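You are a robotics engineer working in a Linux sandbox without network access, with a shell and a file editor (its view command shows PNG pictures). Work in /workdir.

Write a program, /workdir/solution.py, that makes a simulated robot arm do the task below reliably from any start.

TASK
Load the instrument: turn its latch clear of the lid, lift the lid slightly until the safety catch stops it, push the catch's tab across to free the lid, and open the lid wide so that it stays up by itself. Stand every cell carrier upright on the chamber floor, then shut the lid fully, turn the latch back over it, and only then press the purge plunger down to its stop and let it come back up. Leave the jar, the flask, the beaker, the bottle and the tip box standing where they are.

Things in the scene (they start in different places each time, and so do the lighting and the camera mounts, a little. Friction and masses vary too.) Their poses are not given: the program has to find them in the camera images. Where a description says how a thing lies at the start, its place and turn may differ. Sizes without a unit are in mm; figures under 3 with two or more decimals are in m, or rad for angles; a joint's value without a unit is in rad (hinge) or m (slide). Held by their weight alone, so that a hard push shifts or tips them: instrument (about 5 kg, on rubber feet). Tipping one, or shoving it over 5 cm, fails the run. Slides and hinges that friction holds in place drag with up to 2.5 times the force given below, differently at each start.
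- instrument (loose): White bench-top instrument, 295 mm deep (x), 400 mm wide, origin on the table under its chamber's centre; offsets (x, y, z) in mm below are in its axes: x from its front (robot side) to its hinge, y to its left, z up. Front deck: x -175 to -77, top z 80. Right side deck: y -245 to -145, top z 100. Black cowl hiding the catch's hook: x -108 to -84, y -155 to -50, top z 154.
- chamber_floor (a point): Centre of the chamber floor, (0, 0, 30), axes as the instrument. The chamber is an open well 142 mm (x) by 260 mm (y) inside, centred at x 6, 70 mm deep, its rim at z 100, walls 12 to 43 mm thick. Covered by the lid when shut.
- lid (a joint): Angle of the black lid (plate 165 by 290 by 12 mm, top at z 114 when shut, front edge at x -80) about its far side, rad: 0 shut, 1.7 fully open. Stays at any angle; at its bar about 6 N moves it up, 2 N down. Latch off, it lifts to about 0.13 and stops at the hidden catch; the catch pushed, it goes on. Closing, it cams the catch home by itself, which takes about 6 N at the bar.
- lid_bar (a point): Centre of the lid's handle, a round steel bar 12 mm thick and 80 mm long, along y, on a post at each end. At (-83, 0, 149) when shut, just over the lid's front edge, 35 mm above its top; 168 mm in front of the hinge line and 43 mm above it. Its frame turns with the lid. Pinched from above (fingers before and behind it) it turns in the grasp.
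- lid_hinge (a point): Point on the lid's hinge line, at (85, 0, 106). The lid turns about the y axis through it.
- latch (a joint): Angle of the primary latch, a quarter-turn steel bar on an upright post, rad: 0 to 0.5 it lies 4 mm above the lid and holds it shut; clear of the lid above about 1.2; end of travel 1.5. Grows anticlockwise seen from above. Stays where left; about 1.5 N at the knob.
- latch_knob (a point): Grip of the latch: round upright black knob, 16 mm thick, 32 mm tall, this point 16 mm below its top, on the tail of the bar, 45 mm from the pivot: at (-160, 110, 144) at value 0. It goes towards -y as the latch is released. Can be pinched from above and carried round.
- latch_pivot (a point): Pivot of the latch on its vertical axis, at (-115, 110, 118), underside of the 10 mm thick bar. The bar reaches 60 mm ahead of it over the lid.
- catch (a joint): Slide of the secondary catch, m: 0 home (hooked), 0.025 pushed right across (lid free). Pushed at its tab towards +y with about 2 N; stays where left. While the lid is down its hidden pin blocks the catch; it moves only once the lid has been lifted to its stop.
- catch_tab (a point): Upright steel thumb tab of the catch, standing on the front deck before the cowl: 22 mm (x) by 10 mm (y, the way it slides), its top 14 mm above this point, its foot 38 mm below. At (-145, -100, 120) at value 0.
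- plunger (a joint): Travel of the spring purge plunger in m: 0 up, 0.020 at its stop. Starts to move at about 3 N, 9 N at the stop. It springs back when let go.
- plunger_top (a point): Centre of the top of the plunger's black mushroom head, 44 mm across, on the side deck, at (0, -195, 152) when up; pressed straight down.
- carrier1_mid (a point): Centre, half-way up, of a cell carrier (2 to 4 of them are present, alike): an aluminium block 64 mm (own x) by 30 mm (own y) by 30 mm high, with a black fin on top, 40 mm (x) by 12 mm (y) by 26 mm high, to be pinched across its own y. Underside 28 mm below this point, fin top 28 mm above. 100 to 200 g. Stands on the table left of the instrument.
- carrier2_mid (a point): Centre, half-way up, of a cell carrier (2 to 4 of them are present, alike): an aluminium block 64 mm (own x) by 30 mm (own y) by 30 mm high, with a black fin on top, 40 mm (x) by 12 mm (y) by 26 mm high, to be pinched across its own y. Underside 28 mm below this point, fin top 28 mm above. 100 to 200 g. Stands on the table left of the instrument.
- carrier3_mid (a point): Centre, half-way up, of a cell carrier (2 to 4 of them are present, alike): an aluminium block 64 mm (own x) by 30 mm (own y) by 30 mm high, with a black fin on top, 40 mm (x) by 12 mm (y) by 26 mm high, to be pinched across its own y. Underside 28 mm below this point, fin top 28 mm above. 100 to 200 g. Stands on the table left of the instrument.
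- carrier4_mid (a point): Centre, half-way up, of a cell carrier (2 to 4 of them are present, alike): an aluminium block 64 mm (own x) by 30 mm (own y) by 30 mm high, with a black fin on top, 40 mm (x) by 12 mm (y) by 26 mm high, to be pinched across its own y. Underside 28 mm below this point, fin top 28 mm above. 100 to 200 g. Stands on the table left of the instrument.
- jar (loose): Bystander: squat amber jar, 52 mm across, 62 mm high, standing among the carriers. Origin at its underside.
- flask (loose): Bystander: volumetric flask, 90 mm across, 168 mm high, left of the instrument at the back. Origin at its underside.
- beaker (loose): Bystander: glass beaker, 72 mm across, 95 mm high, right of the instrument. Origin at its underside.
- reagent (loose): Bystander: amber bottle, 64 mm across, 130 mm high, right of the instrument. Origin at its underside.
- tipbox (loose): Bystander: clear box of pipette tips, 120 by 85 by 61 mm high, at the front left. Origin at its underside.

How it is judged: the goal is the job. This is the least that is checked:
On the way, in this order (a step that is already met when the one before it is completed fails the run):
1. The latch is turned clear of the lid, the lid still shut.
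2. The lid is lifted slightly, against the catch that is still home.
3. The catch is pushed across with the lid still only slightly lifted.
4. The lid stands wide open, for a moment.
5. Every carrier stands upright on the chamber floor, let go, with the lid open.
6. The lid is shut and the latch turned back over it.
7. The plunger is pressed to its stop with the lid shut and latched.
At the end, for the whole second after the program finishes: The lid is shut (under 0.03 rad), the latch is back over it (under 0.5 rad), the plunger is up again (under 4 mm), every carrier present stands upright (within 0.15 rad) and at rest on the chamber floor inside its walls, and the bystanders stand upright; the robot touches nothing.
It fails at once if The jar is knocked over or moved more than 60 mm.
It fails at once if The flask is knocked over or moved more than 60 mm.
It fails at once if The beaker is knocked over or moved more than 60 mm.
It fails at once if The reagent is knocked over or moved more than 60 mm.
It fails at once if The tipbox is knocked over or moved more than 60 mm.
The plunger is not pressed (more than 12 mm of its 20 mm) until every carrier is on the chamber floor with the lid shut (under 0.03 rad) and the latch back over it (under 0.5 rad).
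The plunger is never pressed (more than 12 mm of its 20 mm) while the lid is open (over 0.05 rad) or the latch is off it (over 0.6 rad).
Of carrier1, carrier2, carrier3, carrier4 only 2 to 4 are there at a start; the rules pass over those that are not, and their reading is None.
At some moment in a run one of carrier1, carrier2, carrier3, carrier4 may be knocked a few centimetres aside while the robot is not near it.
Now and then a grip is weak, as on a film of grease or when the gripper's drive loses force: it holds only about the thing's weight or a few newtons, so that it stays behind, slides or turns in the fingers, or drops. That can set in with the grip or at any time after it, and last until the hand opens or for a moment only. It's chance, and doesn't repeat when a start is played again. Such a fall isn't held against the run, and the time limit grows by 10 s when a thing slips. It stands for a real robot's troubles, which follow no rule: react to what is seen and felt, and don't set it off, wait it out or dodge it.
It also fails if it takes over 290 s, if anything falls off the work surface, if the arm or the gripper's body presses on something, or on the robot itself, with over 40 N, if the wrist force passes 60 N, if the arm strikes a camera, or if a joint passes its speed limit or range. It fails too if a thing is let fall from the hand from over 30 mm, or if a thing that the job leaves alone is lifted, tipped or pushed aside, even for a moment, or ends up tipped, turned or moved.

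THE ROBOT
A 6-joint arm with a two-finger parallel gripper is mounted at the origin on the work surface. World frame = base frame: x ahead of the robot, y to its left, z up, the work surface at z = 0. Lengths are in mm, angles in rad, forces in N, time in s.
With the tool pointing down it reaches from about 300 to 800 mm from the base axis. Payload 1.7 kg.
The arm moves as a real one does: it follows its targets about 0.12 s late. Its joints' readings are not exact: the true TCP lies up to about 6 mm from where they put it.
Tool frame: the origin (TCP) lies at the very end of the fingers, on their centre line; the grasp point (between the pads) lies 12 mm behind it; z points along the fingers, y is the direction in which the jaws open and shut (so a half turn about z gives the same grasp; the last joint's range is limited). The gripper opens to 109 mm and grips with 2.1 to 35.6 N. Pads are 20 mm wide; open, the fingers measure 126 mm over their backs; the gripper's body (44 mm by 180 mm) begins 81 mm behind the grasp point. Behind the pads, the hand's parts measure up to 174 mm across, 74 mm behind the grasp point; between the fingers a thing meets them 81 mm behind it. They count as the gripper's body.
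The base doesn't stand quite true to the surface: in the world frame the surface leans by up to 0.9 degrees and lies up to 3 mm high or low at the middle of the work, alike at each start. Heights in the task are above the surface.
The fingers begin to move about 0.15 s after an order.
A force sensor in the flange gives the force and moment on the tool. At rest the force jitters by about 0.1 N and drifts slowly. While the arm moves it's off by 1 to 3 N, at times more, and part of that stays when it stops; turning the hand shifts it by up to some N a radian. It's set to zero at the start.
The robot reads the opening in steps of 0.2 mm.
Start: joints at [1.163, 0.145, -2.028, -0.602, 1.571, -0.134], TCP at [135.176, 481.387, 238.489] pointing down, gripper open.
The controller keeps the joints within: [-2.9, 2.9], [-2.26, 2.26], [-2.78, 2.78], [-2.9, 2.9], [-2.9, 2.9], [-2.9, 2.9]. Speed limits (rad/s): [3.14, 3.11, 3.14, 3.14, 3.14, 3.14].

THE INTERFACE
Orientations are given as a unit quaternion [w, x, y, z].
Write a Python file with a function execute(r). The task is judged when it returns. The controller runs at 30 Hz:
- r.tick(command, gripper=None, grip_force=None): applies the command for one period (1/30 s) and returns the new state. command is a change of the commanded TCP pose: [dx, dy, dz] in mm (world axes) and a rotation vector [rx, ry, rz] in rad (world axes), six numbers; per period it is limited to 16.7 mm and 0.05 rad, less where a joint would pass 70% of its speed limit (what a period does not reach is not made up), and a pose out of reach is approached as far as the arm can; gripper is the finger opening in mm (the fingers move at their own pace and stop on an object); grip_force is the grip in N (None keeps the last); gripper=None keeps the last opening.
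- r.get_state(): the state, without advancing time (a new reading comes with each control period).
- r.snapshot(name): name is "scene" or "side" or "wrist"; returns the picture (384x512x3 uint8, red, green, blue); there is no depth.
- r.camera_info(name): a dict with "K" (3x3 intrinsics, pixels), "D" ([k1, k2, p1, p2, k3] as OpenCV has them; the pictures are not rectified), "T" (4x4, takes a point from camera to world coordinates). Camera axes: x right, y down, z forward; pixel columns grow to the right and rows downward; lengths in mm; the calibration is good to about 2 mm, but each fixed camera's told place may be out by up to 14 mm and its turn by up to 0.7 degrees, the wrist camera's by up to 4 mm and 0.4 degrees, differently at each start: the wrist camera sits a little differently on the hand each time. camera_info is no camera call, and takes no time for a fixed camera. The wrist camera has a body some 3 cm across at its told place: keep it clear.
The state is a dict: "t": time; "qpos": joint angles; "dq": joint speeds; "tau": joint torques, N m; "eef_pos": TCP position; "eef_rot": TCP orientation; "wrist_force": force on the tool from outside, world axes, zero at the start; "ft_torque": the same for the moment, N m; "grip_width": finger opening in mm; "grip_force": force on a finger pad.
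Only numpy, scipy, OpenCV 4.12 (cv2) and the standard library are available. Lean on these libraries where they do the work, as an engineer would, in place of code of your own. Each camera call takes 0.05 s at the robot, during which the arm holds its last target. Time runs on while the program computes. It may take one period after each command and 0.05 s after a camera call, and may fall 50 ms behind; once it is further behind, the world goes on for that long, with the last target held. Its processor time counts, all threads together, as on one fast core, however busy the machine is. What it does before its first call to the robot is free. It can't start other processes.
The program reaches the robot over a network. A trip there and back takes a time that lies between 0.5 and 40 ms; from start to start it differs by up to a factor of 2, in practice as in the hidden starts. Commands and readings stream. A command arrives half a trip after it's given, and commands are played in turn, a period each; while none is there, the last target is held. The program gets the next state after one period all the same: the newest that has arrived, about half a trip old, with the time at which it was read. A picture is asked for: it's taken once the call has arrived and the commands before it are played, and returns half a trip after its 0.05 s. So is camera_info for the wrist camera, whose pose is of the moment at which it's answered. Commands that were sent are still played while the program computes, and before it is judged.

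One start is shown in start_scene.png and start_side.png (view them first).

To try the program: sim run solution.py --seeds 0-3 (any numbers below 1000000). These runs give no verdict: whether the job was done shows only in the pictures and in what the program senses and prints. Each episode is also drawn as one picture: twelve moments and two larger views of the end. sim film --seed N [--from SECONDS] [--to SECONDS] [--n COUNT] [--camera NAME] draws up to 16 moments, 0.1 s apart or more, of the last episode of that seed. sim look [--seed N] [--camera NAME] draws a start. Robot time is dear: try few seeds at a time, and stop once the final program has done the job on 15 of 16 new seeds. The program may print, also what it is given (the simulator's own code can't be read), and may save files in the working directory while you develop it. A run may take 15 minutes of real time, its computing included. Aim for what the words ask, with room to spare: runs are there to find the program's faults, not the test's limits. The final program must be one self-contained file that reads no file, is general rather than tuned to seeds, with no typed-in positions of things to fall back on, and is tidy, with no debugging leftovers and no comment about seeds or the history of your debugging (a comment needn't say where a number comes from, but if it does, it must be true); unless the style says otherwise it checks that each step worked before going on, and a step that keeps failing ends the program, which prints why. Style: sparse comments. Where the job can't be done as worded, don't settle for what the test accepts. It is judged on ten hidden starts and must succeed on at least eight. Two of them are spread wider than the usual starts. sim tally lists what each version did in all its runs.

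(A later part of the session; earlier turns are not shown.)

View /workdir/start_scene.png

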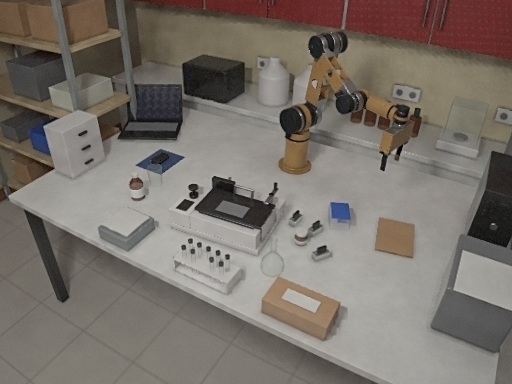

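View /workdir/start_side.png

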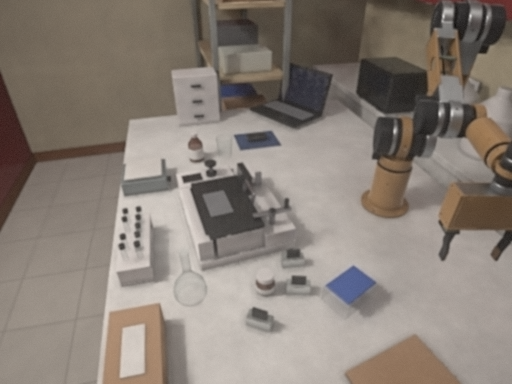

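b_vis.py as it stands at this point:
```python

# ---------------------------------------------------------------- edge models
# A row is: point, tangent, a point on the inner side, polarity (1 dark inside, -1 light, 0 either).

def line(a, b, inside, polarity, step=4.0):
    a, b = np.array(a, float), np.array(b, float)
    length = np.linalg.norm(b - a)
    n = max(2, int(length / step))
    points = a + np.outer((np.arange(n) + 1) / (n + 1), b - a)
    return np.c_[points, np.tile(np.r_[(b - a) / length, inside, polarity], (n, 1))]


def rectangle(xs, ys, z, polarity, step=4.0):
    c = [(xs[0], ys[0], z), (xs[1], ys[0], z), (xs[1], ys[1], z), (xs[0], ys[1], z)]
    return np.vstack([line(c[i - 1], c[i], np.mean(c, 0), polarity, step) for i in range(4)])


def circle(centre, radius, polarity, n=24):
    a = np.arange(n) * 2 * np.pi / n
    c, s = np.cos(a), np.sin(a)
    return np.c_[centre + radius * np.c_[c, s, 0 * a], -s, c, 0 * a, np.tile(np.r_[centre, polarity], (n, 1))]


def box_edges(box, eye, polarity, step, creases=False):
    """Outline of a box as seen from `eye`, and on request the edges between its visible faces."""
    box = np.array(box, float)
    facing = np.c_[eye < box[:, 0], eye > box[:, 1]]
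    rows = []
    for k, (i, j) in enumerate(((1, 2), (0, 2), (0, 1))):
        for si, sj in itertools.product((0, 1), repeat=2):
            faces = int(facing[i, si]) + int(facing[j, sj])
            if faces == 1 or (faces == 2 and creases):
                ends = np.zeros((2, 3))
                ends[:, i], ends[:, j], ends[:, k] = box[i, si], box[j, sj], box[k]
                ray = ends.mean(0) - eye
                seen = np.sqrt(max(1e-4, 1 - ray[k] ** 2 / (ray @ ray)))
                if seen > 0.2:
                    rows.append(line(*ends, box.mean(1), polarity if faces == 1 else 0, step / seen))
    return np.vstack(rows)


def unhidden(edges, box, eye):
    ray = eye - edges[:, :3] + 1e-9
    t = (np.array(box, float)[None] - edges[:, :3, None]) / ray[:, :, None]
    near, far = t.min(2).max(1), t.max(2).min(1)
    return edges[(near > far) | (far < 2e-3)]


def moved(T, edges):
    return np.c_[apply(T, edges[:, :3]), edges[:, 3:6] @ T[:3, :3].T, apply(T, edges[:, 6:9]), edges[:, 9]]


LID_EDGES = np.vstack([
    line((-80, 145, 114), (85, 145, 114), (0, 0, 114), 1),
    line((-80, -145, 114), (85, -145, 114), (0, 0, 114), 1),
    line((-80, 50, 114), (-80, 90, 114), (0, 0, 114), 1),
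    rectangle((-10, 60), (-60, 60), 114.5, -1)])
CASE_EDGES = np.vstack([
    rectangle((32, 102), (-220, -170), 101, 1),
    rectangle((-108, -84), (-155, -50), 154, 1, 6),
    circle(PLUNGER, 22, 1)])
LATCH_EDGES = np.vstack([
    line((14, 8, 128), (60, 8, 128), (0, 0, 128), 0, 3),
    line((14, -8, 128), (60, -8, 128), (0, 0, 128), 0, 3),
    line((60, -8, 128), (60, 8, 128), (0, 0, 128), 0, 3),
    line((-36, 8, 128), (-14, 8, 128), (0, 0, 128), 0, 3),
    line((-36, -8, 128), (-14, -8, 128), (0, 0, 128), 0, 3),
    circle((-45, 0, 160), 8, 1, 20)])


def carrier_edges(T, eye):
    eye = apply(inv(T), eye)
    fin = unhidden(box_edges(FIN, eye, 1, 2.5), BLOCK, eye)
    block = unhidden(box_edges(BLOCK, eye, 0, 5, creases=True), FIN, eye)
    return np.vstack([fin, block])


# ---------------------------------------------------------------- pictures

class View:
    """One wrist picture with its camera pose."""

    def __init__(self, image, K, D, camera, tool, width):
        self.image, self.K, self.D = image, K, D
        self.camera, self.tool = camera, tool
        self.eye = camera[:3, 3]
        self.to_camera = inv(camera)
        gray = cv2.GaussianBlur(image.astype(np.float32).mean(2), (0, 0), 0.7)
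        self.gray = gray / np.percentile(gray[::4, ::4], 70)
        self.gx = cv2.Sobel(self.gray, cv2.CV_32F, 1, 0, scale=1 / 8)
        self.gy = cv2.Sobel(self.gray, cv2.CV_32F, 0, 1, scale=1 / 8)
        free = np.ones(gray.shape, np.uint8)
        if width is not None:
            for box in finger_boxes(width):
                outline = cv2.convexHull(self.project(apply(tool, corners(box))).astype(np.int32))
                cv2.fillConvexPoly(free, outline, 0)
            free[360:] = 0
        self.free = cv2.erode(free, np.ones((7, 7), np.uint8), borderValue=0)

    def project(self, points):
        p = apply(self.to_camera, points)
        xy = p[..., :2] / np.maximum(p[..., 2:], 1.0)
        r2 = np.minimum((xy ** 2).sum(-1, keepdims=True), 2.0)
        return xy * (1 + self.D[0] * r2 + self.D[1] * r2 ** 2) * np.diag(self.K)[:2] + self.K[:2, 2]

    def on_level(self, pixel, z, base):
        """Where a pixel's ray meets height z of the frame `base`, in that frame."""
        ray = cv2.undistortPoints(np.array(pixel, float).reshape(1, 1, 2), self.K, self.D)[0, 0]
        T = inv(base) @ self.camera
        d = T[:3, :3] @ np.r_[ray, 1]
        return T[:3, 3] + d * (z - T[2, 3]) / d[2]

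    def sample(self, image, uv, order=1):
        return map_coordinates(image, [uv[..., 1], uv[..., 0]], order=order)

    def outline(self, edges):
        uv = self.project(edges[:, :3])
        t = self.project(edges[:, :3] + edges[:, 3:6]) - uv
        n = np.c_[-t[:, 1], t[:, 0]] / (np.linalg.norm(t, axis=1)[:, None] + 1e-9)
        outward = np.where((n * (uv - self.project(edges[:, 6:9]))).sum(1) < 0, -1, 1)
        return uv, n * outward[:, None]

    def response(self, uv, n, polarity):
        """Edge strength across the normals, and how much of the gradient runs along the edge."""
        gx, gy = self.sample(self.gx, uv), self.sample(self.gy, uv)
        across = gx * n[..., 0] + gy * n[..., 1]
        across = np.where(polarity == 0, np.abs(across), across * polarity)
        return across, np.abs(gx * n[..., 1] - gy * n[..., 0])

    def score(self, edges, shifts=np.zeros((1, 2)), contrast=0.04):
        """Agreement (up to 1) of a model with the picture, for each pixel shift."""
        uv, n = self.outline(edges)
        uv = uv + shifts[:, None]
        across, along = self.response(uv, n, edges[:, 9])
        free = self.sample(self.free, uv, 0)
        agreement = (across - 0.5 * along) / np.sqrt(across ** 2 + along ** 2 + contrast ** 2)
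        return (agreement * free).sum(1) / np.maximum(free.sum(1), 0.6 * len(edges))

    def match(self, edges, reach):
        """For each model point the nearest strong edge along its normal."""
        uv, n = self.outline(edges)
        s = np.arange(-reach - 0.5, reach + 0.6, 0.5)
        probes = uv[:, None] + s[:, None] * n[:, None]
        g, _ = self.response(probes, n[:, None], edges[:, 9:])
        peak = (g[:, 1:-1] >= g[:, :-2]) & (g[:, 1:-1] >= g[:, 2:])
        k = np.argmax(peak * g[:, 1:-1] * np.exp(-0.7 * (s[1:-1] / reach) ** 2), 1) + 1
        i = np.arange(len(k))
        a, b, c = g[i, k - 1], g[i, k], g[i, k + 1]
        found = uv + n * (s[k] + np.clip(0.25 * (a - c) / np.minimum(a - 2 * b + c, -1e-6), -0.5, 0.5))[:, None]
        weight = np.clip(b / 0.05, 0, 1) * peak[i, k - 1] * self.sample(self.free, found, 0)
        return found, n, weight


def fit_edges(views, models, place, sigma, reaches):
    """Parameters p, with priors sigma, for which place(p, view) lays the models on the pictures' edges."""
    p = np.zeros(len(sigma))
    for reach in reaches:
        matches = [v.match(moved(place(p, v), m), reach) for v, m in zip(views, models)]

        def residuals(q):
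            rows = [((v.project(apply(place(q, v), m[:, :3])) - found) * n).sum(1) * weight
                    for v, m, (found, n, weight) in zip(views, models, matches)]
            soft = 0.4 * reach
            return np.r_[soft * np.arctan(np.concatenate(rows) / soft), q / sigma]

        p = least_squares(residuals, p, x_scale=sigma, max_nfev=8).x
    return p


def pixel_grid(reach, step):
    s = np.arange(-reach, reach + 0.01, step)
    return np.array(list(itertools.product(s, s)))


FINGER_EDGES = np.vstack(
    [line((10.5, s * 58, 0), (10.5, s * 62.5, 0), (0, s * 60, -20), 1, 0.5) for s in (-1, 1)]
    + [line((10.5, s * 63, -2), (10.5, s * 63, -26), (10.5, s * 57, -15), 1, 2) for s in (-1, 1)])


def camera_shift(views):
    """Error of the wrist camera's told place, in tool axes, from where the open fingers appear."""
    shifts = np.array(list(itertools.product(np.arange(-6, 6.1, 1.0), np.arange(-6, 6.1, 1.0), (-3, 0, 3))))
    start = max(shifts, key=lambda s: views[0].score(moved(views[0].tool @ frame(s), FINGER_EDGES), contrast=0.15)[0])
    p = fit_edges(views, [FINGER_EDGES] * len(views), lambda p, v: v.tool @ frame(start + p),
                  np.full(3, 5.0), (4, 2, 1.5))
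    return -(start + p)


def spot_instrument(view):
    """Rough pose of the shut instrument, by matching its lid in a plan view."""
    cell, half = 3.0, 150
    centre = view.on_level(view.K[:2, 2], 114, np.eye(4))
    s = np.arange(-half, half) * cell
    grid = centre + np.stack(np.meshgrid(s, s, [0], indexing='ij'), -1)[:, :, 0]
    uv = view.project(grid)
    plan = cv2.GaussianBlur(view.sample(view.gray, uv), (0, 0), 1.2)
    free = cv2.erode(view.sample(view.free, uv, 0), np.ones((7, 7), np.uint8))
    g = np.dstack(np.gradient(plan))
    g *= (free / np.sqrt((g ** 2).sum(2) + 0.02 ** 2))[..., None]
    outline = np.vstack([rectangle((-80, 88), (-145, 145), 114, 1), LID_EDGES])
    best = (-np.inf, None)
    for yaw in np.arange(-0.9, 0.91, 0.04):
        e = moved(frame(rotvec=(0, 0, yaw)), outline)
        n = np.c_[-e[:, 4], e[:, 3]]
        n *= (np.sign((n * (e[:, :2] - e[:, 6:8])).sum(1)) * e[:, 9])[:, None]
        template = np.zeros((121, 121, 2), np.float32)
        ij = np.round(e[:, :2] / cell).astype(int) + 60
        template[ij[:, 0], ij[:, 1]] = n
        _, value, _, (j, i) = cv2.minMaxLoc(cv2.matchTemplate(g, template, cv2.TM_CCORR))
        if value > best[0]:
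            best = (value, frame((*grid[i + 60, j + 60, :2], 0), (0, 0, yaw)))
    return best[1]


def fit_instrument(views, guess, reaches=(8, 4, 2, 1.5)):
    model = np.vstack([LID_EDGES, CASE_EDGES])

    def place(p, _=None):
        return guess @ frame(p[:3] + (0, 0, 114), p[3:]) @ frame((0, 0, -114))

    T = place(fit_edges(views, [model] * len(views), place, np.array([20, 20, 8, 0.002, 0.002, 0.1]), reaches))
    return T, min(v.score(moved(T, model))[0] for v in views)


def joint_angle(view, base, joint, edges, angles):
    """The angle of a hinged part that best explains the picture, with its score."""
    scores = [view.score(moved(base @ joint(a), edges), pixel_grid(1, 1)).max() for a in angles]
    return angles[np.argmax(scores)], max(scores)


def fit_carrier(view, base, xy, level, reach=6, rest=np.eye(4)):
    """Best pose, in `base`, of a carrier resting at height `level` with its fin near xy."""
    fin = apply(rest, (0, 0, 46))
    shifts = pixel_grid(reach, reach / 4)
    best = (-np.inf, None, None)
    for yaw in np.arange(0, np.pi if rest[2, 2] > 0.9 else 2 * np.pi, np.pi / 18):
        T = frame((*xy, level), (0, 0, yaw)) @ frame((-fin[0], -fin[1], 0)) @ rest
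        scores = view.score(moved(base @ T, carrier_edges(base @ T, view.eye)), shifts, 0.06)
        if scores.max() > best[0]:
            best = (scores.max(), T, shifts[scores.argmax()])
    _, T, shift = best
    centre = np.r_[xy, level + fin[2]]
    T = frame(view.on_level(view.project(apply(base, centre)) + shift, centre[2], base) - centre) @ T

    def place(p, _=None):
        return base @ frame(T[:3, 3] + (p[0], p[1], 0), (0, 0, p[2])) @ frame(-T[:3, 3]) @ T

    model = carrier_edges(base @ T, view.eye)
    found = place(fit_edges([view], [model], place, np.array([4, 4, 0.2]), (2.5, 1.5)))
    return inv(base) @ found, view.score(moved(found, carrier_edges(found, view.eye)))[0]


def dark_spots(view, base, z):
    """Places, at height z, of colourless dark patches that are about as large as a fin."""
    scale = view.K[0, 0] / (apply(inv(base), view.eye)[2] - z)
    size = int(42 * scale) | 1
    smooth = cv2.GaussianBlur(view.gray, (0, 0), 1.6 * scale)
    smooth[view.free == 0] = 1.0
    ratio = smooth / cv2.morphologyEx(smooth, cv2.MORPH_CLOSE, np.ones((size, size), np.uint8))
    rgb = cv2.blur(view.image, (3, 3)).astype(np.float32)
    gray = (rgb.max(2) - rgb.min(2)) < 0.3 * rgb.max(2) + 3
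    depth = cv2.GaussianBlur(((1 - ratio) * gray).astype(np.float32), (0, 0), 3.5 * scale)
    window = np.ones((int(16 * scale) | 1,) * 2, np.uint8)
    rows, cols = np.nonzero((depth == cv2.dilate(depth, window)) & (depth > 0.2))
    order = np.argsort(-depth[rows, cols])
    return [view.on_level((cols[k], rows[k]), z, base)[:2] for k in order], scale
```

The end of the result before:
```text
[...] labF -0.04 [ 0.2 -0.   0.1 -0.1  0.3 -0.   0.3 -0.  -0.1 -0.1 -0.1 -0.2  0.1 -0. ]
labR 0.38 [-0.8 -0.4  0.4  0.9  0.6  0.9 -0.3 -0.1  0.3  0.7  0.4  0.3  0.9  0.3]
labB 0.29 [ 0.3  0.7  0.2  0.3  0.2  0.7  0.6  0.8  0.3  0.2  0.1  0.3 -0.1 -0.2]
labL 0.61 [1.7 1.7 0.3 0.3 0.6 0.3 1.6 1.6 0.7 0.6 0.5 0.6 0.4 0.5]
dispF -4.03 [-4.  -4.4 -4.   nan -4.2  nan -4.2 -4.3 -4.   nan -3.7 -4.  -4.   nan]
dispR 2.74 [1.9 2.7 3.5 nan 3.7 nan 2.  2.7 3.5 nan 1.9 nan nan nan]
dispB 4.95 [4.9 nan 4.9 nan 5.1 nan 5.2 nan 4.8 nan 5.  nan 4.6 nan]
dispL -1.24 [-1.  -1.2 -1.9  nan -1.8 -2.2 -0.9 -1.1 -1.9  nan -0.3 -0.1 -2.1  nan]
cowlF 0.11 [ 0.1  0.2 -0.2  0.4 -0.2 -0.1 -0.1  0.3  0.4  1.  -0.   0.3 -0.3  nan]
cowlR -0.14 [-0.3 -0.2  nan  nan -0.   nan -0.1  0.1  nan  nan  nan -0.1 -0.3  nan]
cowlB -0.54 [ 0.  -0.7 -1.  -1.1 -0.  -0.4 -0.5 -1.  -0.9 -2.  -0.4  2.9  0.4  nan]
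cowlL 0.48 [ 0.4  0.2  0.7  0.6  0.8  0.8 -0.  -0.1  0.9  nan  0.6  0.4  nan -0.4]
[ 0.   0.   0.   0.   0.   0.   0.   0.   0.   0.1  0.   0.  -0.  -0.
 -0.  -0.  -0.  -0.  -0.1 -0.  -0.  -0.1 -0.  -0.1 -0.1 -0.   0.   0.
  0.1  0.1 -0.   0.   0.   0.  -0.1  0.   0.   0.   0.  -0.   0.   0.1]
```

```bash
cd /workdir; sed -i 's/rectangle((32, 102), (-220, -170), 101, 1)/rectangle((36, 107), (-222.5, -171), 101, 1)/; s/(10.5, s/(10, s/g; s/rectangle((-10, 60), (-60, 60), 114.5, -1)/rectangle((-10, 60), (-60.4, 60.4), 114.5, -1)/' b_vis.py
cat > t3.py <<'E'
exec(open('off.py').read())
out=[]
for s in data:
    V=[mk(x) for x in s[2:5]];sh=camera_shift(V)
    W=[mk(x,sh) for x in s[3:7]]
    T,sc=fit_instrument(W[2:3],spot_instrument(W[2]));print(T[:3,3],sc)
    for v in W[:2]:
        t=time.time();sp,scale=dark_spots(v,T,50);E=[];lab=[]
        for xy in sp:
            if xy[1]<165:continue
            C,sc=fit_carrier(v,T,xy,0,reach=7*scale)
            print('  ',C[:2,3],round(yaw_of(C),2),round(sc,2));E.append(moved(T@C,carrier_edges(T@C,v.eye)));lab.append((v.project((T@C)[:3,3]),sc))
        print('   t',round(time.time()-t,2))
        I=draw(v,E)
        for u,sc in lab:cv2.putText(I,'%.2f'%sc,tuple((u*2+(25,0)).astype(int)),0,.7,(0,255,0),2)
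        out.append(I[:,200:900])
cv2.imwrite('d/m.png',np.vstack([np.hstack(out[i:i+3]) for i in (5,8,11)]))
E
python3 t3.py
```

View /workdir/d/m.png

```text
[572.667  10.864  -1.637] 0.9019256498078607
   [-341.666  707.458] 1.63 0.21
   [-337.919  660.897] 1.62 0.25
   [-335.111  621.379] 1.65 0.18
   [-247.984  262.172] 0.83 0.6
   [-61.056 448.848] 2.75 0.64
   [-100.565  735.657] 0.07 0.18
   [-39.159 742.06 ] 2.93 0.13
   [-54.715 743.036] 3.01 0.16
   [-133.482  742.155] 0.07 0.2
   [-30.078 429.398] 1.22 0.26
   [ 31.227 751.924] 2.81 0.15
   [-75.226 429.385] 2.66 0.33
   [ 87.816 756.152] 2.81 0.15
   [-50.512 248.52 ] 0.16 0.27
   [197.171 313.753] 2.38 0.2
   [-74.275 306.782] 0.19 0.26
   [188.038 192.542] 0.42 0.21
   [181.393 409.482] 2.26 0.1
   [-311.064  469.818] 0.29 0.24
   [-335.089  463.001] 0.26 0.25
   [-240.785  369.111] 1.63 0.3
   [184.625 374.787] 2.24 0.1
   [178.992 460.077] 2.25 0.13
   [177.618 473.085] 2.27 0.13
   [184.935 341.637] 1.24 0.13
   [185.902 326.964] 2.12 0.13
   [173.802 504.784] 1.21 0.16
   t 1.14
   [-59.204 449.956] 2.73 0.72
   [-235.185  258.409] 1.56 0.3
   [-222.814  480.519] 0.24 0.09
   [-233.606  357.052] 1.6 0.29
   [-228.295  550.237] 0.21 0.22
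   [-223.262  497.807] 0.25 0.14
   [-29.304 425.897] 1.38 0.24
   [-65.626 421.193] 2.73 0.28
   [-71.841 423.937] 2.76 0.3
   [-41.325 261.506] 1.65 0.23
   [-186.434  490.164] 0.27 0.12
   t 0.44
[ 603.909 -109.412    0.977] 0.9167205813781978
   [-398.547  704.285] 0.59 0.1
   [-423.698  772.387] 1.96 0.15
   [-107.023  435.919] 0.54 0.67
   [-239.405  315.179] 0.31 0.65
   [ 94.745 635.014] 1.0 0.22
   [109.8   529.436] 2.33 0.15
   [114.414 501.874] 2.3 0.14
   [ 97.912 597.076] 2.08 0.15
   [ 99.431 588.791] 2.03 0.15
   [100.2   563.795] 1.44 0.15
   [-163.641  388.19 ] -0.08 0.3
   [-171.294  382.429] 0.51 0.35
   [-277.531  651.356] 1.91 0.31
   [-403.073  559.647] 0.31 0.21
   [-379.511  567.312] 0.32 0.22
   [102.686 646.162] 0.9 0.25
   [-158.895  178.562] -0.02 0.23
   [  8.077 178.761] -0.0 0.19
   [-30.116 178.899] 0.0 0.21
   [-82.201 178.828] -0.0 0.2
   [-225.316  348.392] 0.23 0.19
   [-132.969  178.369] 0.03 0.2
   [ 36.547 178.742] -0.03 0.22
   [ 70.122 178.681] -0.02 0.22
   [-183.113  159.586] 1.53 0.22
   [-200.448  336.199] 1.93 0.18
   t 0.99
   [-106.022  435.092] 0.56 0.78
   [-235.445  314.81 ] 0.39 0.55
   [-297.887  579.812] 0.35 0.09
   [ 47.776 189.985] 0.12 0.13
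   [ 64.375 180.814] 0.5 0.14
   [ 18.815 190.021] -0.0 0.13
   [-26.625 179.98 ] 0.0 0.19
   [-160.207  384.257] 0.0 0.27
   [-154.552  180.002] 0.0 0.25
   [-244.128  337.453] 0.35 0.28
   [-303.566  635.476] 0.32 0.23
   [-78.79  180.111] 0.0 0.2
   [-119.959  179.99 ] 0.01 0.2
   [-223.631  344.978] 0.34 0.2
   [-309.136  653.945] 0.26 0.16
   [-293.585  435.554] 1.38 0.15
   [-203.999  335.297] 2.26 0.14
   [-306.772  488.789] 2.94 0.2
   [-132.55  407.97] 2.15 0.21
   t 0.72
[593.474 -92.043   0.506] 0.9197780284452589
   [-161.464  333.821] 2.42 0.66
   [-271.244  772.66 ] 1.94 0.09
   [-269.937  798.087] 1.29 0.14
   [-267.041  827.77 ] 0.88 0.11
   [-68.107 356.217] 2.83 0.59
   [-228.303  431.094] -0.03 0.68
   [-264.48   850.361] 1.03 0.1
   [ 89.739 375.065] 2.7 0.72
   [-65.432 486.89 ] 1.72 0.29
   [ 79.25  401.913] 2.76 0.22
   [-115.792  180.29 ] 2.63 0.18
   [-125.805  667.696] 1.72 0.25
   [-186.774  446.376] 1.57 0.21
   [100.011 393.052] 2.75 0.39
   [244.078 591.781] 1.47 0.21
   [-134.275  351.259] 2.26 0.25
   [224.528 464.055] 2.08 0.13
   [221.289 424.014] 2.13 0.13
   [-146.441  365.118] 2.47 0.29
   [-227.054  618.047] 0.35 0.12
   [219.261 401.104] 2.06 0.18
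   [232.32  575.621] 1.11 0.17
   [227.97 500.5 ] 2.1 0.13
   [231.45  574.565] 1.14 0.17
   [229.602 544.41 ] 1.86 0.13
   [228.813 527.136] 2.13 0.12
   [ 59.9   390.369] 2.61 0.18
   [-281.678  611.432] 1.27 0.13
   [-21.088 185.122] -0.01 0.12
   [191.284 276.945] 1.05 0.2
   [ 19.781 178.672] -0.01 0.12
   [ -8.875 178.644] 0.02 0.14
   [ 89.284 179.242] 3.06 0.16
   [ 70.322 183.186] 2.79 0.11
   t 1.29
   [-158.066  332.569] 2.38 0.56
   [-159.251  333.051] 2.39 0.56
   [-66.166 356.908] 2.84 0.49
   [ 94.354 374.316] 2.78 0.66
   [-135.908  189.904] 2.94 0.14
   [-174.127  629.696] 0.12 0.14
   [-198.658  450.426] 3.04 0.17
   [-172.806  440.754] 1.56 0.18
   [-63.917 483.077] 1.57 0.27
   [-113.417  189.599] 0.03 0.14
   [-203.208  438.72 ] 1.72 0.24
   [-125.026  352.113] 2.48 0.22
   [-63.44  180.334] 0.03 0.13
   [ 78.167 397.677] 1.44 0.14
   [-179.313  510.56 ] 1.41 0.21
   [ -0.662 179.927] 0.01 0.14
   [ 60.341 387.017] 2.8 0.18
   t 0.66
[602.704   2.373  -1.606] 0.9159017437138026
   [-111.417  232.262] 0.38 0.63
   [-24.466 369.828] 0.35 0.63
   [-24.379 369.729] 0.35 0.63
   [-252.005  418.199] 2.87 0.71
   [164.94  372.512] 1.03 0.13
   [-344.695  350.888] 1.74 0.35
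   [161.858 420.625] 2.06 0.14
   [158.507 441.168] 1.91 0.14
   [-100.194  347.635] 0.39 0.3
   [-355.559  491.871] 0.53 0.23
   [163.747 333.641] 2.07 0.19
   [-105.848  177.073] -0.05 0.23
   [-156.863  168.103] 0.3 0.24
   [-149.444  170.889] 0.23 0.25
   [157.162 510.03 ] 1.08 0.21
   [-328.183  366.417] 1.73 0.17
   [-208.882  552.776] 1.95 0.28
   [-354.886  400.695] 1.81 0.23
   [160.889 518.599] 0.9 0.23
   [-54.044 361.621] 0.54 0.21
   [-218.237  407.695] 1.27 0.22
   [-344.769  624.931] 0.4 0.18
   [ 78.394 177.018] 0.01 0.25
   [ 28.488 176.776] -0.01 0.22
   [-23.564 174.534] 0.01 0.24
   [ 13.028 174.309] -0.01 0.24
   t 1.05
   [-24.516 371.985] 0.35 0.52
   [-109.795  231.808] 0.44 0.56
   [-110.216  232.458] 0.4 0.58
   [-245.21   389.548] 3.0 0.3
   [-138.551  173.941] 0.36 0.16
   [-154.909  169.068] 0.54 0.2
   [-61.741 352.357] 2.06 0.17
   [-98.725 168.501] -0.01 0.18
   [ 76.534 173.134] 0.0 0.21
   [-21.897 172.666] 0.0 0.16
   [ 34.038 172.213] 0.03 0.19
   [-51.559 172.439] 0.02 0.18
   t 0.48
[ 603.979 -100.479    0.699] 0.9265305870141809
   [-94.554 308.836] 0.32 0.63
   [ -5.741 293.697] 2.78 0.47
   [ 13.985 366.261] 2.55 0.4
   [-97.92  421.027] 3.01 0.68
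   [-18.658 383.299] 0.81 0.27
   [-32.294 302.045] 2.9 0.36
   [-371.011  757.296] 1.56 0.2
   [-258.285  268.67 ] 0.34 0.3
   [171.255 259.338] 1.57 0.26
   [173.61  202.742] 1.62 0.23
   [-126.542  424.967] 2.99 0.43
   [171.431 240.556] 1.57 0.25
   [-118.066  303.095] 0.04 0.36
   [-369.818  808.087] 1.09 0.16
   [-99.862 339.337] 0.4 0.26
   [148.635 445.034] 1.59 0.26
   [-362.865  594.197] 0.45 0.19
   [144.148 568.759] 1.61 0.16
   [146.412 544.621] 1.71 0.14
   [-323.243  589.947] 0.25 0.24
   [-217.176  661.683] 1.85 0.3
   [142.746 608.883] 1.57 0.22
   [147.207 490.603] 1.59 0.16
   [ 55.075 177.673] 0.0 0.15
   [ 78.741 177.832] 0.03 0.22
   [  9.189 177.475] 0.03 0.15
   [-28.499 177.451] 0.01 0.16
   [-54.393 177.402] -0.01 0.16
   [-350.234  452.223] 2.95 0.2
   [-321.615  730.38 ] 0.24 0.24
   t 1.24
   [-93.906 310.09 ] 0.34 0.58
   [ -5.021 293.841] 2.75 0.47
   [-96.072 421.661] 2.92 0.76
   [ 11.714 369.265] 2.58 0.41
   [-17.753 379.876] 0.81 0.24
   [-29.202 321.587] 1.01 0.25
   [ -4.416 354.993] 2.61 0.4
   [-222.269  257.535] 2.29 0.25
   [-120.138  313.61 ] 0.35 0.23
   [-121.966  423.357] 0.0 0.3
   [-13.126 179.775] 0.01 0.15
   [-25.988 179.668] 0.01 0.15
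   [  9.333 179.918] 0.0 0.15
   [ 37.263 179.967] 0.0 0.16
   [-72.925 179.765] -0.02 0.15
   [ 72.655 180.045] 0.01 0.19
   [ 85.02  180.142] 0.0 0.18
   [-257.926  613.616] 0.22 0.16
   [-101.004  167.028] 0.0 0.23
   [-260.174  645.182] 1.74 0.11
   t 0.88
[628.953 -71.267   1.007] 0.8600076931250364
   [-194.687  259.811] 3.01 0.67
   [-177.127  452.393] -0.04 0.8
   [-165.486  529.677] 3.04 0.77
   [-325.418  373.734] 0.21 0.61
   [-196.529  293.456] 2.96 0.4
   [-443.327  757.564] 1.04 0.14
   [-194.755  358.67 ] 2.95 0.35
   [-438.105  703.292] 2.2 0.12
   [-210.698  356.447] 0.5 0.3
   [-180.774  503.977] 2.91 0.32
   [100.14  604.658] 1.67 0.24
   [102.685 477.96 ] 2.28 0.14
   [105.218 458.94 ] 1.09 0.12
   [101.527 495.554] 2.12 0.14
   [-394.448  684.842] 0.21 0.21
   [-296.637  394.989] 1.99 0.15
   [ 92.017 591.419] 1.05 0.17
   [-281.306  617.948] 1.85 0.26
   [-95.587 174.89 ] 0.4 0.11
   [-151.299  184.443] 0.13 0.16
   [-24.849 178.642] 0.07 0.13
   [ 68.012 184.05 ] 0.04 0.2
   [-120.396  185.54 ] -0.04 0.11
   [-393.341  550.443] 0.31 0.26
   [-417.983  543.053] 0.3 0.18
   [-50.265 177.901] -0.04 0.12
   [ 11.283 180.809] -0.09 0.11
   [ 57.2   183.746] 0.08 0.12
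   [-416.557  465.354] 2.15 0.17
   [124.291 271.031] 1.2 0.22
   [-324.495  419.263] 2.02 0.2
   t 1.21
   [-194.042  259.091] 2.99 0.63
   [-165.078  528.049] -0.08 0.74
   [-165.002  528.029] -0.07 0.74
   [-177.367  450.579] -0.03 0.67
   [-312.81   376.701] 0.13 0.43
   [-176.384  499.151] 3.05 0.33
   [-176.958  346.846] 2.24 0.26
   [-177.545  289.923] 2.98 0.25
   [-193.146  289.778] 0.05 0.27
   [-306.687  397.769] 0.04 0.25
   [ 53.523 186.085] -0.03 0.12
   [-332.914  606.182] 1.05 0.1
   [ 38.756 177.478] 0.0 0.13
   [-317.985  564.861] 0.28 0.11
   [-113.847  173.352] 0.01 0.16
   [-163.793  173.204] 0.01 0.22
   [-151.024  173.34 ] 0.01 0.24
   [-94.373 177.459] -0.0 0.1
   [-52.117 177.448] 0.0 0.11
   [-60.698 177.36 ] 0.01 0.11
   [-10.951 177.556] -0.01 0.12
   [-150.758  496.924] -0.08 0.19
   t 0.86
[ 580.408 -171.855    3.846] 0.9100228632782853
   [-247.939  521.191] 2.32 0.71
   [ 20.983 439.337] 0.41 0.56
   [-97.08  469.873] 0.72 0.54
   [-220.905  495.861] 2.42 0.3
   [  1.072 922.111] 3.05 0.16
   [ 24.909 920.306] -0.06 0.16
   [-242.507  941.267] 0.9 0.11
   [104.159 917.535] 2.78 0.12
   [127.569 916.36 ] 2.77 0.11
   [-104.269  330.369] 1.82 0.24
   [ -4.823 501.291] 2.84 0.23
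   [-107.903  350.887] 0.4 0.28
   [-92.935 348.544] 1.42 0.23
   [221.973 906.236] 3.06 0.12
   [-248.056  843.717] 2.06 0.08
   [233.092 905.388] 3.06 0.13
   [-247.544  866.53 ] 1.08 0.06
   [246.431 467.224] 1.43 0.19
   [-253.226  700.362] 0.15 0.31
   [-210.118  938.452] -0.01 0.13
   [-126.946  373.237] 0.22 0.3
   [ 86.779 195.476] 3.06 0.12
   [245.394 557.613] 2.09 0.13
   [251.126 647.146] 2.13 0.12
   [241.601 515.039] 2.09 0.12
   [ 71.47  196.226] -0.06 0.1
   [255.625 663.941] 0.86 0.16
   [252.06  659.788] 0.87 0.15
   [250.419 621.126] 1.91 0.12
   [-229.944  703.474] 0.1 0.22
   [248.033 594.859] 2.08 0.12
   [240.842 493.099] 0.89 0.13
   [237.713 479.85 ] 1.46 0.13
   [208.439 345.951] 1.35 0.16
   [-228.645  541.392] 2.24 0.22
   [-107.629  744.284] 1.67 0.24
   [209.343 352.062] 1.56 0.22
   [185.355 321.962] 0.17 0.17
   t 1.49
   [-97.631 471.041] 0.67 0.55
   [ 20.33 440.95] 0.4 0.55
   [ -2.646 505.095] 0.37 0.21
   [-126.823  347.812] 0.16 0.45
   [-92.46  355.771] 1.88 0.19
   [-149.269  685.514] 0.11 0.12
   [-103.015  691.157] 0.13 0.09
   [-162.627  749.954] 0.89 0.07
   t 0.32
```

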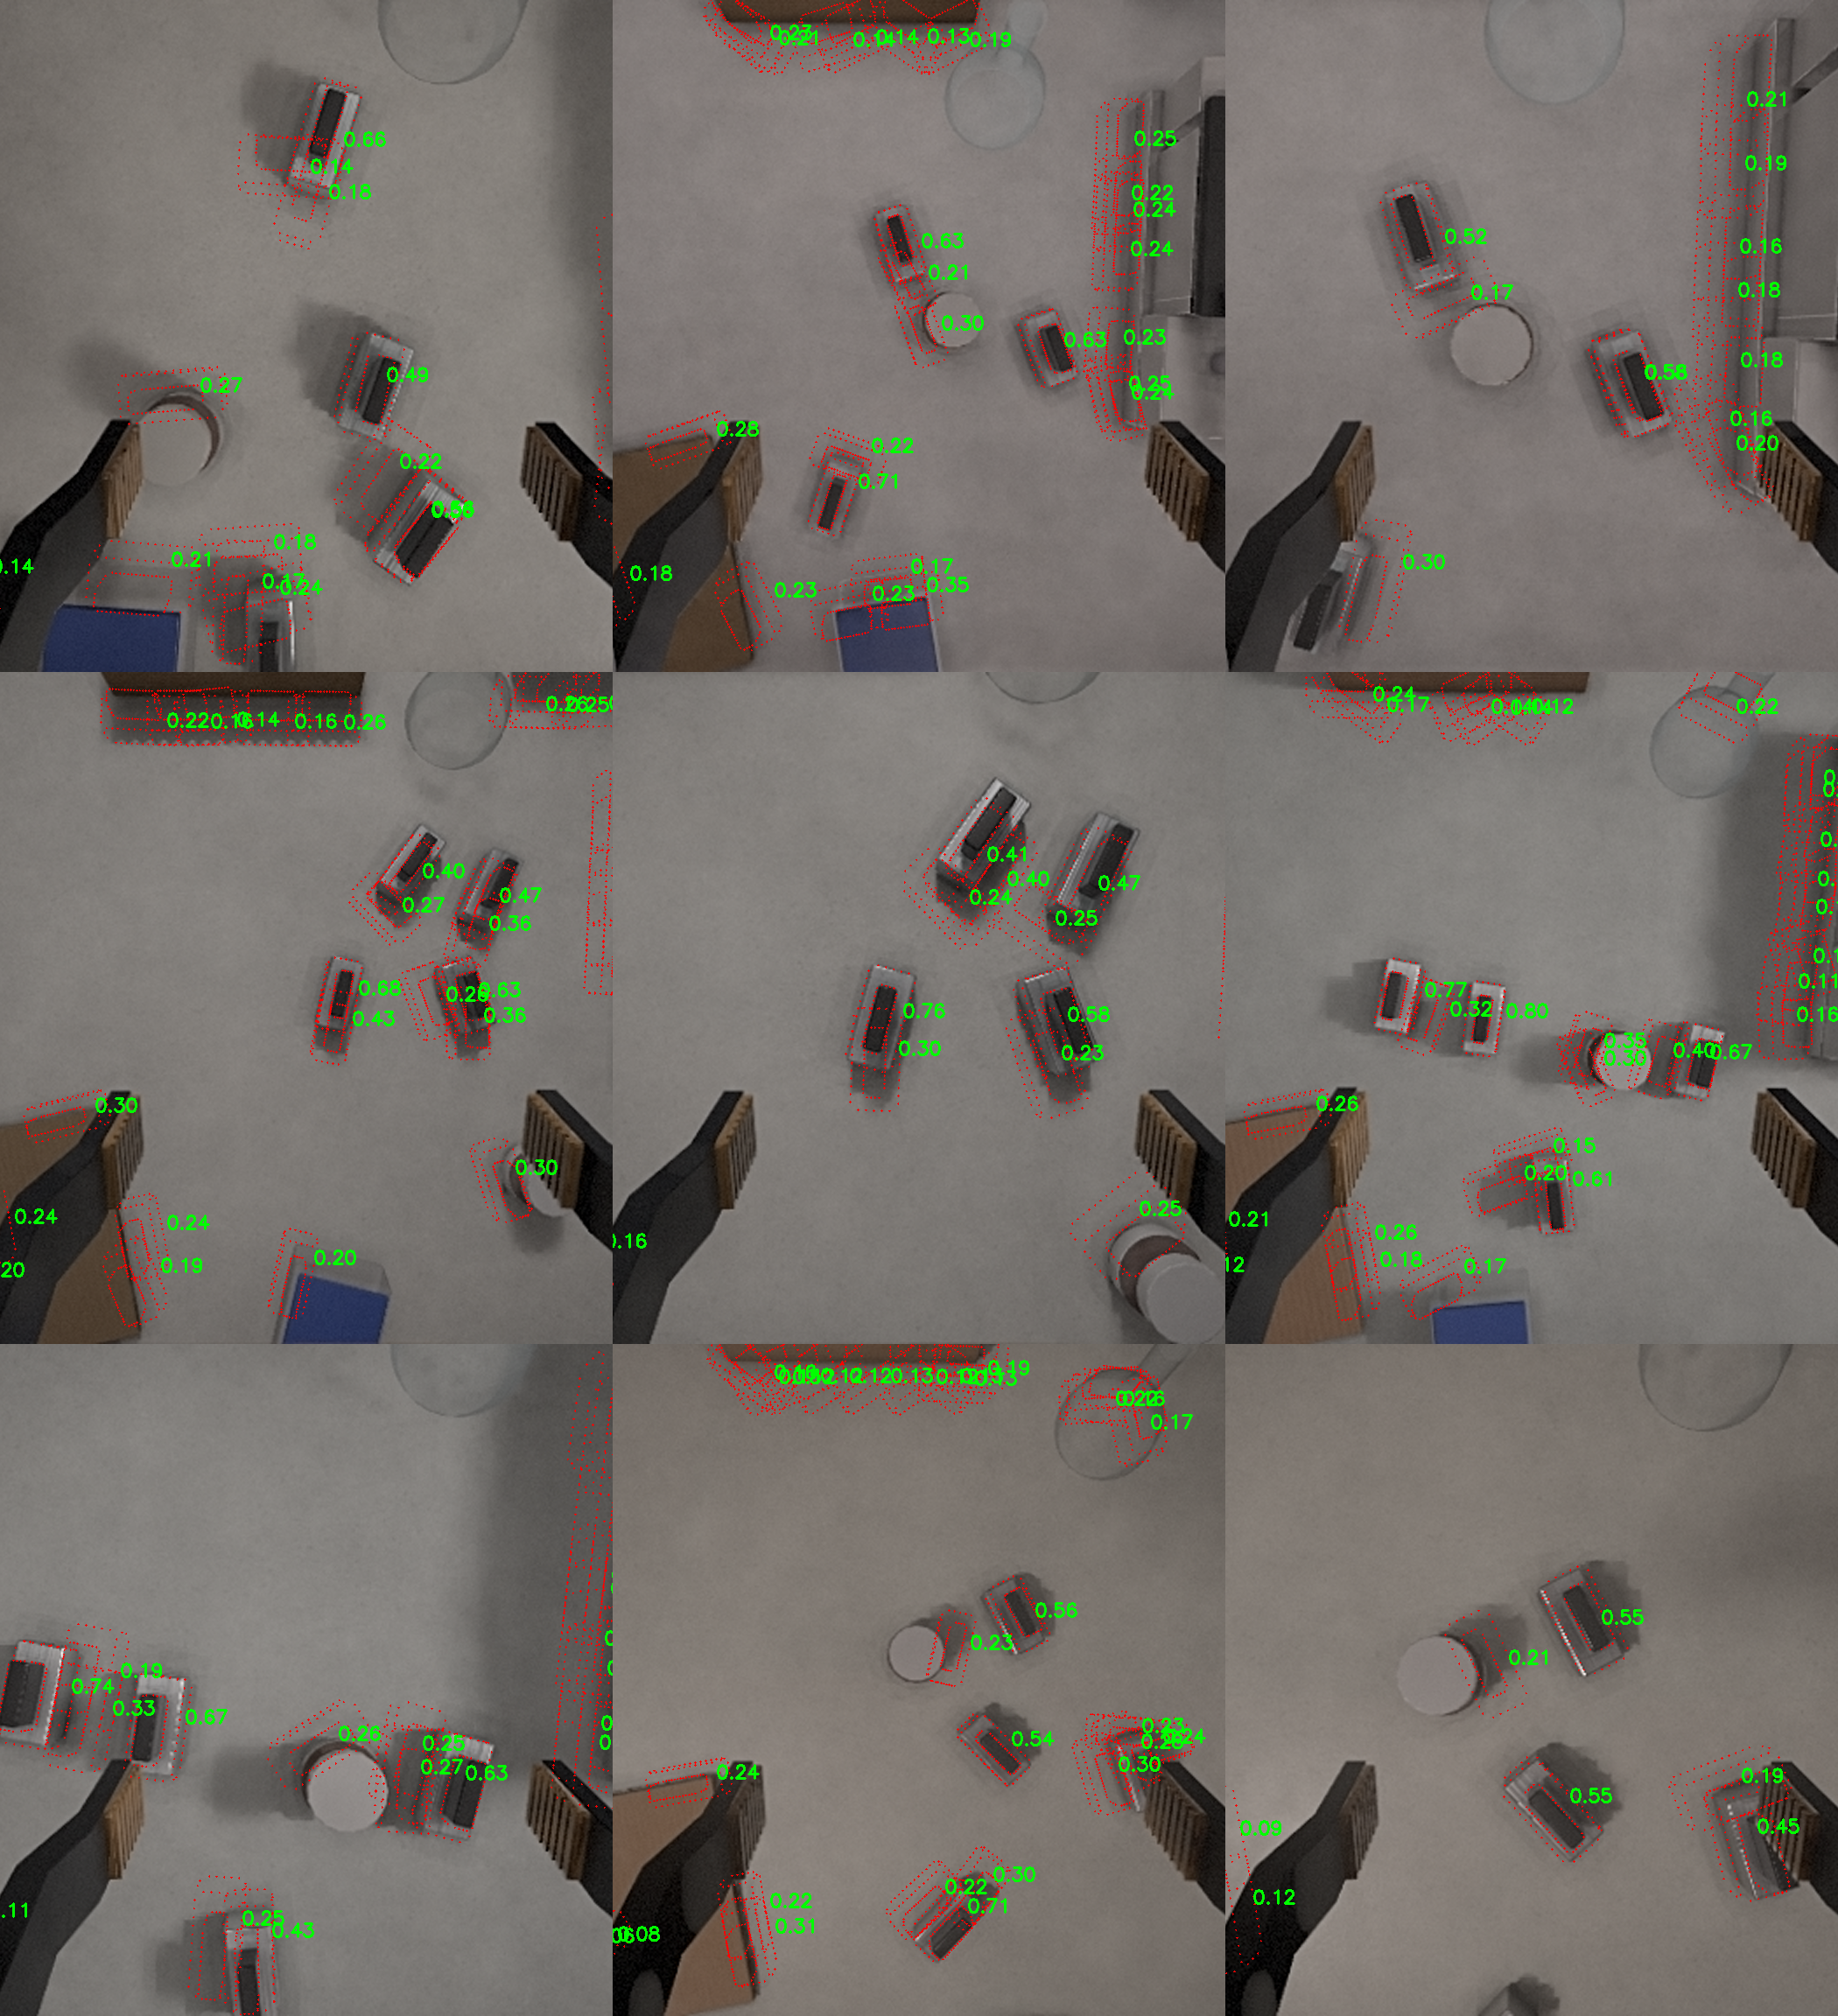

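```bash
cd /workdir; python3 - <<'E'
s=open('b_vis.py').read()
a=s.index("    def score(self");b=s.index("    def match(")
s=s[:a]+'''    def score(self, edges, contrast=0.04):
        """Agreement (up to 1) of a model with the picture."""
        uv, n = self.outline(edges)
        return agreement(self.sample(self.gx, uv), self.sample(self.gy, uv), self.sample(self.free, uv, 0),
                         n, edges[:, 9], contrast)

    def search(self, edges, reach, contrast=0.06):
        """Best score among shifts of up to `reach` pixels, and that shift."""
        uv, n = self.outline(edges)
        shifts = np.mgrid[-reach:reach + 1, -reach:reach + 1].reshape(2, -1).T
        h, w = self.free.shape
        u, v = np.round(uv).astype(np.int32).T
        k = np.clip(v + shifts[:, 1:], 0, h - 1) * w + np.clip(u + shifts[:, :1], 0, w - 1)
        scores = agreement(self.gx.take(k), self.gy.take(k), self.free.take(k), n.astype(np.float32),
                           edges[:, 9].astype(np.float32), contrast)
        return scores.max(), shifts[scores.argmax()]

'''+s[b:]
a=s.index("    def response(");b=s.index("    def score(")
s=s[:a]+s[b:]
s=s.replace("        g, _ = self.response(probes, n[:, None], edges[:, 9:])\n","        g = self.sample(self.gx, probes) * n[:, :1] + self.sample(self.gy, probes) * n[:, 1:]\n        g = np.where(edges[:, 9:] == 0, np.abs(g), g * edges[:, 9:])\n")
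s=s.replace("class View:",'''def agreement(gx, gy, free, n, polarity, contrast):
    across = gx * n[:, 0] + gy * n[:, 1]
    across = np.where(polarity == 0, np.abs(across), across * polarity)
    along = np.abs(gx * n[:, 1] - gy * n[:, 0])
    each = (across - 0.5 * along) / np.sqrt(gx ** 2 + gy ** 2 + contrast ** 2)
    return (each * free).sum(-1) / np.maximum(free.sum(-1), 0.75 * len(n))


class View:''')
a=s.index("def pixel_grid");b=s.index("FINGER_EDGES =")
s=s[:a]+s[b:]
s=s.replace("contrast=0.15)[0])","0.15))").replace("model))[0] for","model)) for").replace("view.score(moved(base @ joint(a), edges), pixel_grid(1, 1)).max()","view.search(moved(base @ joint(a), edges), 1, 0.04)[0]")
s=s.replace("0.002, 0.002, 0.1","0.01, 0.01, 0.1")
s=s[:s.index("def fit_carrier")]+'''def refine_carrier(views, base, T, level_sigma):
    """Carrier pose T (in `base`) fitted to the pictures in place, turn and height, with its score."""
    def place(p, _=None):
        return base @ frame(T[:3, 3] + p[:3], (0, 0, p[3])) @ frame(-T[:3, 3]) @ T

    models = [carrier_edges(base @ T, v.eye) for v in views]
    found = place(fit_edges(views, models, place, np.array([4, 4, level_sigma, 0.2]), (3, 1.5)))
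    return inv(base) @ found, min(v.score(moved(found, m)) for v, m in zip(views, models))


def fit_carrier(view, base, xy, level, rest=np.eye(4)):
    """Best pose, in `base`, of a carrier resting at height `level` with its fin near xy, and its score."""
    fin = apply(rest, (0, 0, 46))
    centre = np.r_[xy, level + fin[2]]
    reach = int(10 * view.K[0, 0] / np.linalg.norm(apply(base, centre) - view.eye)) + 2
    best = (-np.inf, None, None)
    for yaw in np.arange(0, np.pi if rest[2, 2] > 0.9 else 2 * np.pi, np.pi / 20):
        T = frame((*xy, level), (0, 0, yaw)) @ frame((-fin[0], -fin[1], 0)) @ rest
        score, shift = view.search(moved(base @ T, carrier_edges(base @ T, view.eye)), reach)
        if score > best[0]:
            best = (score, T, shift)
    score, T, shift = best
    T = frame(view.on_level(view.project(apply(base, centre)) + shift, centre[2], base) - centre) @ T
    return refine_carrier([view], base, T, 1.0) if score > 0.25 else (T, score)


def dark_spots(view, base, z):
    """Places, at height z, of colourless dark patches about as large as a fin; darkest first."""
    scale = view.K[0, 0] / (apply(inv(base), view.eye)[2] - z)
    smooth = cv2.GaussianBlur(view.gray, (0, 0), 1.2 * scale)
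    rgb = cv2.blur(view.image, (3, 3)).astype(np.float32)
    usable = (np.ptp(rgb, axis=2) < 0.3 * rgb.max(2) + 3) & (view.free > 0)
    ground = cv2.morphologyEx(smooth, cv2.MORPH_CLOSE, np.ones((int(42 * scale) | 1,) * 2, np.uint8))
    depth = cv2.GaussianBlur((1 - smooth / (ground + 1e-3)) * usable, (0, 0), 4 * scale)
    rows, cols = np.nonzero((depth == cv2.dilate(depth, np.ones((int(16 * scale) | 1,) * 2, np.uint8))) & (depth > 0.22))
    return [view.on_level((cols[k], rows[k]), z, base)[:2] for k in np.argsort(-depth[rows, cols])]


def find_carriers(view, base, level, wanted, least=0.47):
    """Upright carriers at height `level` whose place passes the test `wanted`, as (pose, score)."""
    found = []
    for xy in [xy for xy in dark_spots(view, base, level + 48) if wanted(xy)][:14]:
        if all(score < 0.6 or np.hypot(*(xy - T[:2, 3])) > 28 for T, score in found):
            found.append(fit_carrier(view, base, xy, level))
    return distinct([f for f in found if f[1] > least])


def distinct(found):
    kept = []
    for T, score in sorted(found, key=lambda f: -f[1]):
        if all(np.hypot(*(T - other)[:2, 3]) > 28 for other, _ in kept):
            kept.append((T, score))
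    return kept
'''
open('b_vis.py','w').write(s)
E
cat > t3.py <<'E'
exec(open('off.py').read())
out=[]
for s in data:
    V=[mk(x) for x in s[2:5]];sh=camera_shift(V)
    W=[mk(x,sh) for x in s[3:7]]
    T,sc=fit_instrument(W[2:3],spot_instrument(W[2]));T2,_=fit_instrument(W[3:],T);T,sc=fit_instrument(W[2:],T);print(sh,T[:3,3],T[2,:2],T2[:3,3],T2[2,:2],sc)
    F=[]
    for v in W[:2]:
        t=time.time();f=find_carriers(v,T,0,lambda xy:xy[1]>185 and np.hypot(*apply(T,(*xy,0))[:2])<850,.3);F.append(f)
        print('   ',[(*C[:2,3].round().tolist(),round(float(sc),2)) for C,sc in f],round(time.time()-t,2))
        out.append(draw(v,[moved(T@C,carrier_edges(T@C,v.eye)) for C,sc in f if sc>.47])[:,200:900])
    for C,sc in F[1]:
        if sc>.47:
            C,sc=refine_carrier(W[:2],T,C,6);print('      ',C[:3,3],(T@C)[:3,3],round(sc,2))
cv2.imwrite('d/m.png',np.vstack([np.hstack(out[i:i+3]) for i in (5,8)]))
E
python3 t3.py
```

```text
[-0.988 -0.062 -3.091] [572.602   9.636  -1.012] [-0.002 -0.014] [573.519   9.487  -1.368] [ 0.004 -0.011] 0.9031214623623324
    [(-61.0, 450.0, 0.67), (-249.0, 263.0, 0.6), (-242.0, 370.0, 0.31)] 0.35
    [(-60.0, 452.0, 0.69), (-242.0, 259.0, 0.4)] 0.41
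       [-60.018 453.034  -3.274] [547.99  465.875 -10.664] 0.57
[ 0.884  0.593 -4.279] [ 604.925 -109.576    0.657] [ 0.007 -0.   ] [ 606.372 -109.55     0.872] [0.013 0.004] 0.8053660801992858
    [(-108.0, 436.0, 0.68), (-241.0, 314.0, 0.64), (-172.0, 383.0, 0.35)] 0.29
    [(-107.0, 435.0, 0.78), (-239.0, 313.0, 0.61)] 0.22
       [-106.543  435.646   -7.878] [557.068 336.333  -8.088] 0.7
       [-241.595  310.858   -7.805] [406.685 230.526  -8.998] 0.59
[2.729 2.303 0.23 ] [594.53  -92.322   0.521] [ 0.008 -0.003] [595.205 -92.39    0.78 ] [ 0.013 -0.002] 0.917806717773612
    [(89.0, 376.0, 0.72), (-229.0, 432.0, 0.67), (-163.0, 333.0, 0.65), (-69.0, 356.0, 0.6), (-139.0, 359.0, 0.35)] 0.43
    [(-162.0, 333.0, 0.67), (91.0, 376.0, 0.63), (-68.0, 355.0, 0.5)] 0.39
       [-164.588  331.348   -9.455] [406.699 226.344 -11.356] 0.68
       [ 90.814 375.614  -1.586] [658.194 288.832  -1.482] 0.67
       [-68.66  353.446  -6.947] [500.771 255.271  -8.112] 0.44
[ 1.698 -0.478  1.591] [603.354   1.234  -1.385] [ 0.004 -0.013] [604.547   1.221  -1.643] [ 0.008 -0.008] 0.8866925366114273
    [(-254.0, 420.0, 0.71), (-112.0, 232.0, 0.64), (-24.0, 371.0, 0.64)] 0.2
    [(-110.0, 232.0, 0.56), (-24.0, 374.0, 0.5)] 0.17
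       [-111.627  229.224   -8.406] [502.189 235.118 -13.155] 0.54
       [-25.319 371.401   8.99 ] [594.751 373.483   2.764] 0.5
[1.712 1.728 0.191] [ 604.501 -100.86     0.147] [ 0.003 -0.005] [ 606.26  -100.69     0.444] [ 0.009 -0.002] 0.7943185585409925
    [(-98.0, 421.0, 0.7), (-0.0, 291.0, 0.67), (23.0, 361.0, 0.63), (-94.0, 308.0, 0.62), (-29.0, 298.0, 0.32), (-261.0, 257.0, 0.31)] 0.39
    [(-96.0, 422.0, 0.78), (21.0, 364.0, 0.62), (0.0, 292.0, 0.61), (-94.0, 310.0, 0.59)] 0.36
       [-96.18  421.973  -6.497] [526.096 324.731  -8.756] 0.73
       [ 20.013 363.605   4.993] [639.705 261.609   3.426] 0.62
       [  0.039 291.869   2.05 ] [616.755 190.759   0.765] 0.61
       [-94.367 309.695   1.995] [523.179 212.52    0.292] 0.57
[0.336 1.236 1.119] [629.589 -70.918   2.372] [0.005 0.009] [630.754 -72.372   0.829] [0.009 0.003] 0.7710023375857622
    [(-176.0, 452.0, 0.78), (-165.0, 529.0, 0.75), (-194.0, 261.0, 0.65), (-324.0, 375.0, 0.6), (-196.0, 295.0, 0.41), (-194.0, 359.0, 0.34)] 0.29
    [(-161.0, 526.0, 0.68), (-177.0, 450.0, 0.65), (-194.0, 261.0, 0.64), (-176.0, 498.0, 0.37), (-311.0, 377.0, 0.36)] 0.35
       [-162.784  530.487  -11.034] [524.616 474.032  -4.485] 0.72
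       [-177.091  452.402  -12.588] [502.04  397.946  -6.852] 0.65
       [-194.366  258.889   -5.203] [464.097 207.339  -1.39 ] 0.66
[ 1.467 -0.848 -0.257] [ 581.259 -171.784    4.166] [ 0.009 -0.001] [ 580.188 -172.525    5.886] [ 0.002 -0.008] 0.5679468498080021
    [(-249.0, 521.0, 0.71), (-125.0, 343.0, 0.58), (-97.0, 470.0, 0.57), (22.0, 438.0, 0.51), (-227.0, 500.0, 0.34)] 0.32
    [(-98.0, 471.0, 0.54), (21.0, 440.0, 0.51)] 0.19
       [-97.559 470.236  -1.155] [450.105 290.205   1.725] 0.48
       [ 21.082 439.79    0.827] [570.606 268.383   4.84 ] 0.51
```

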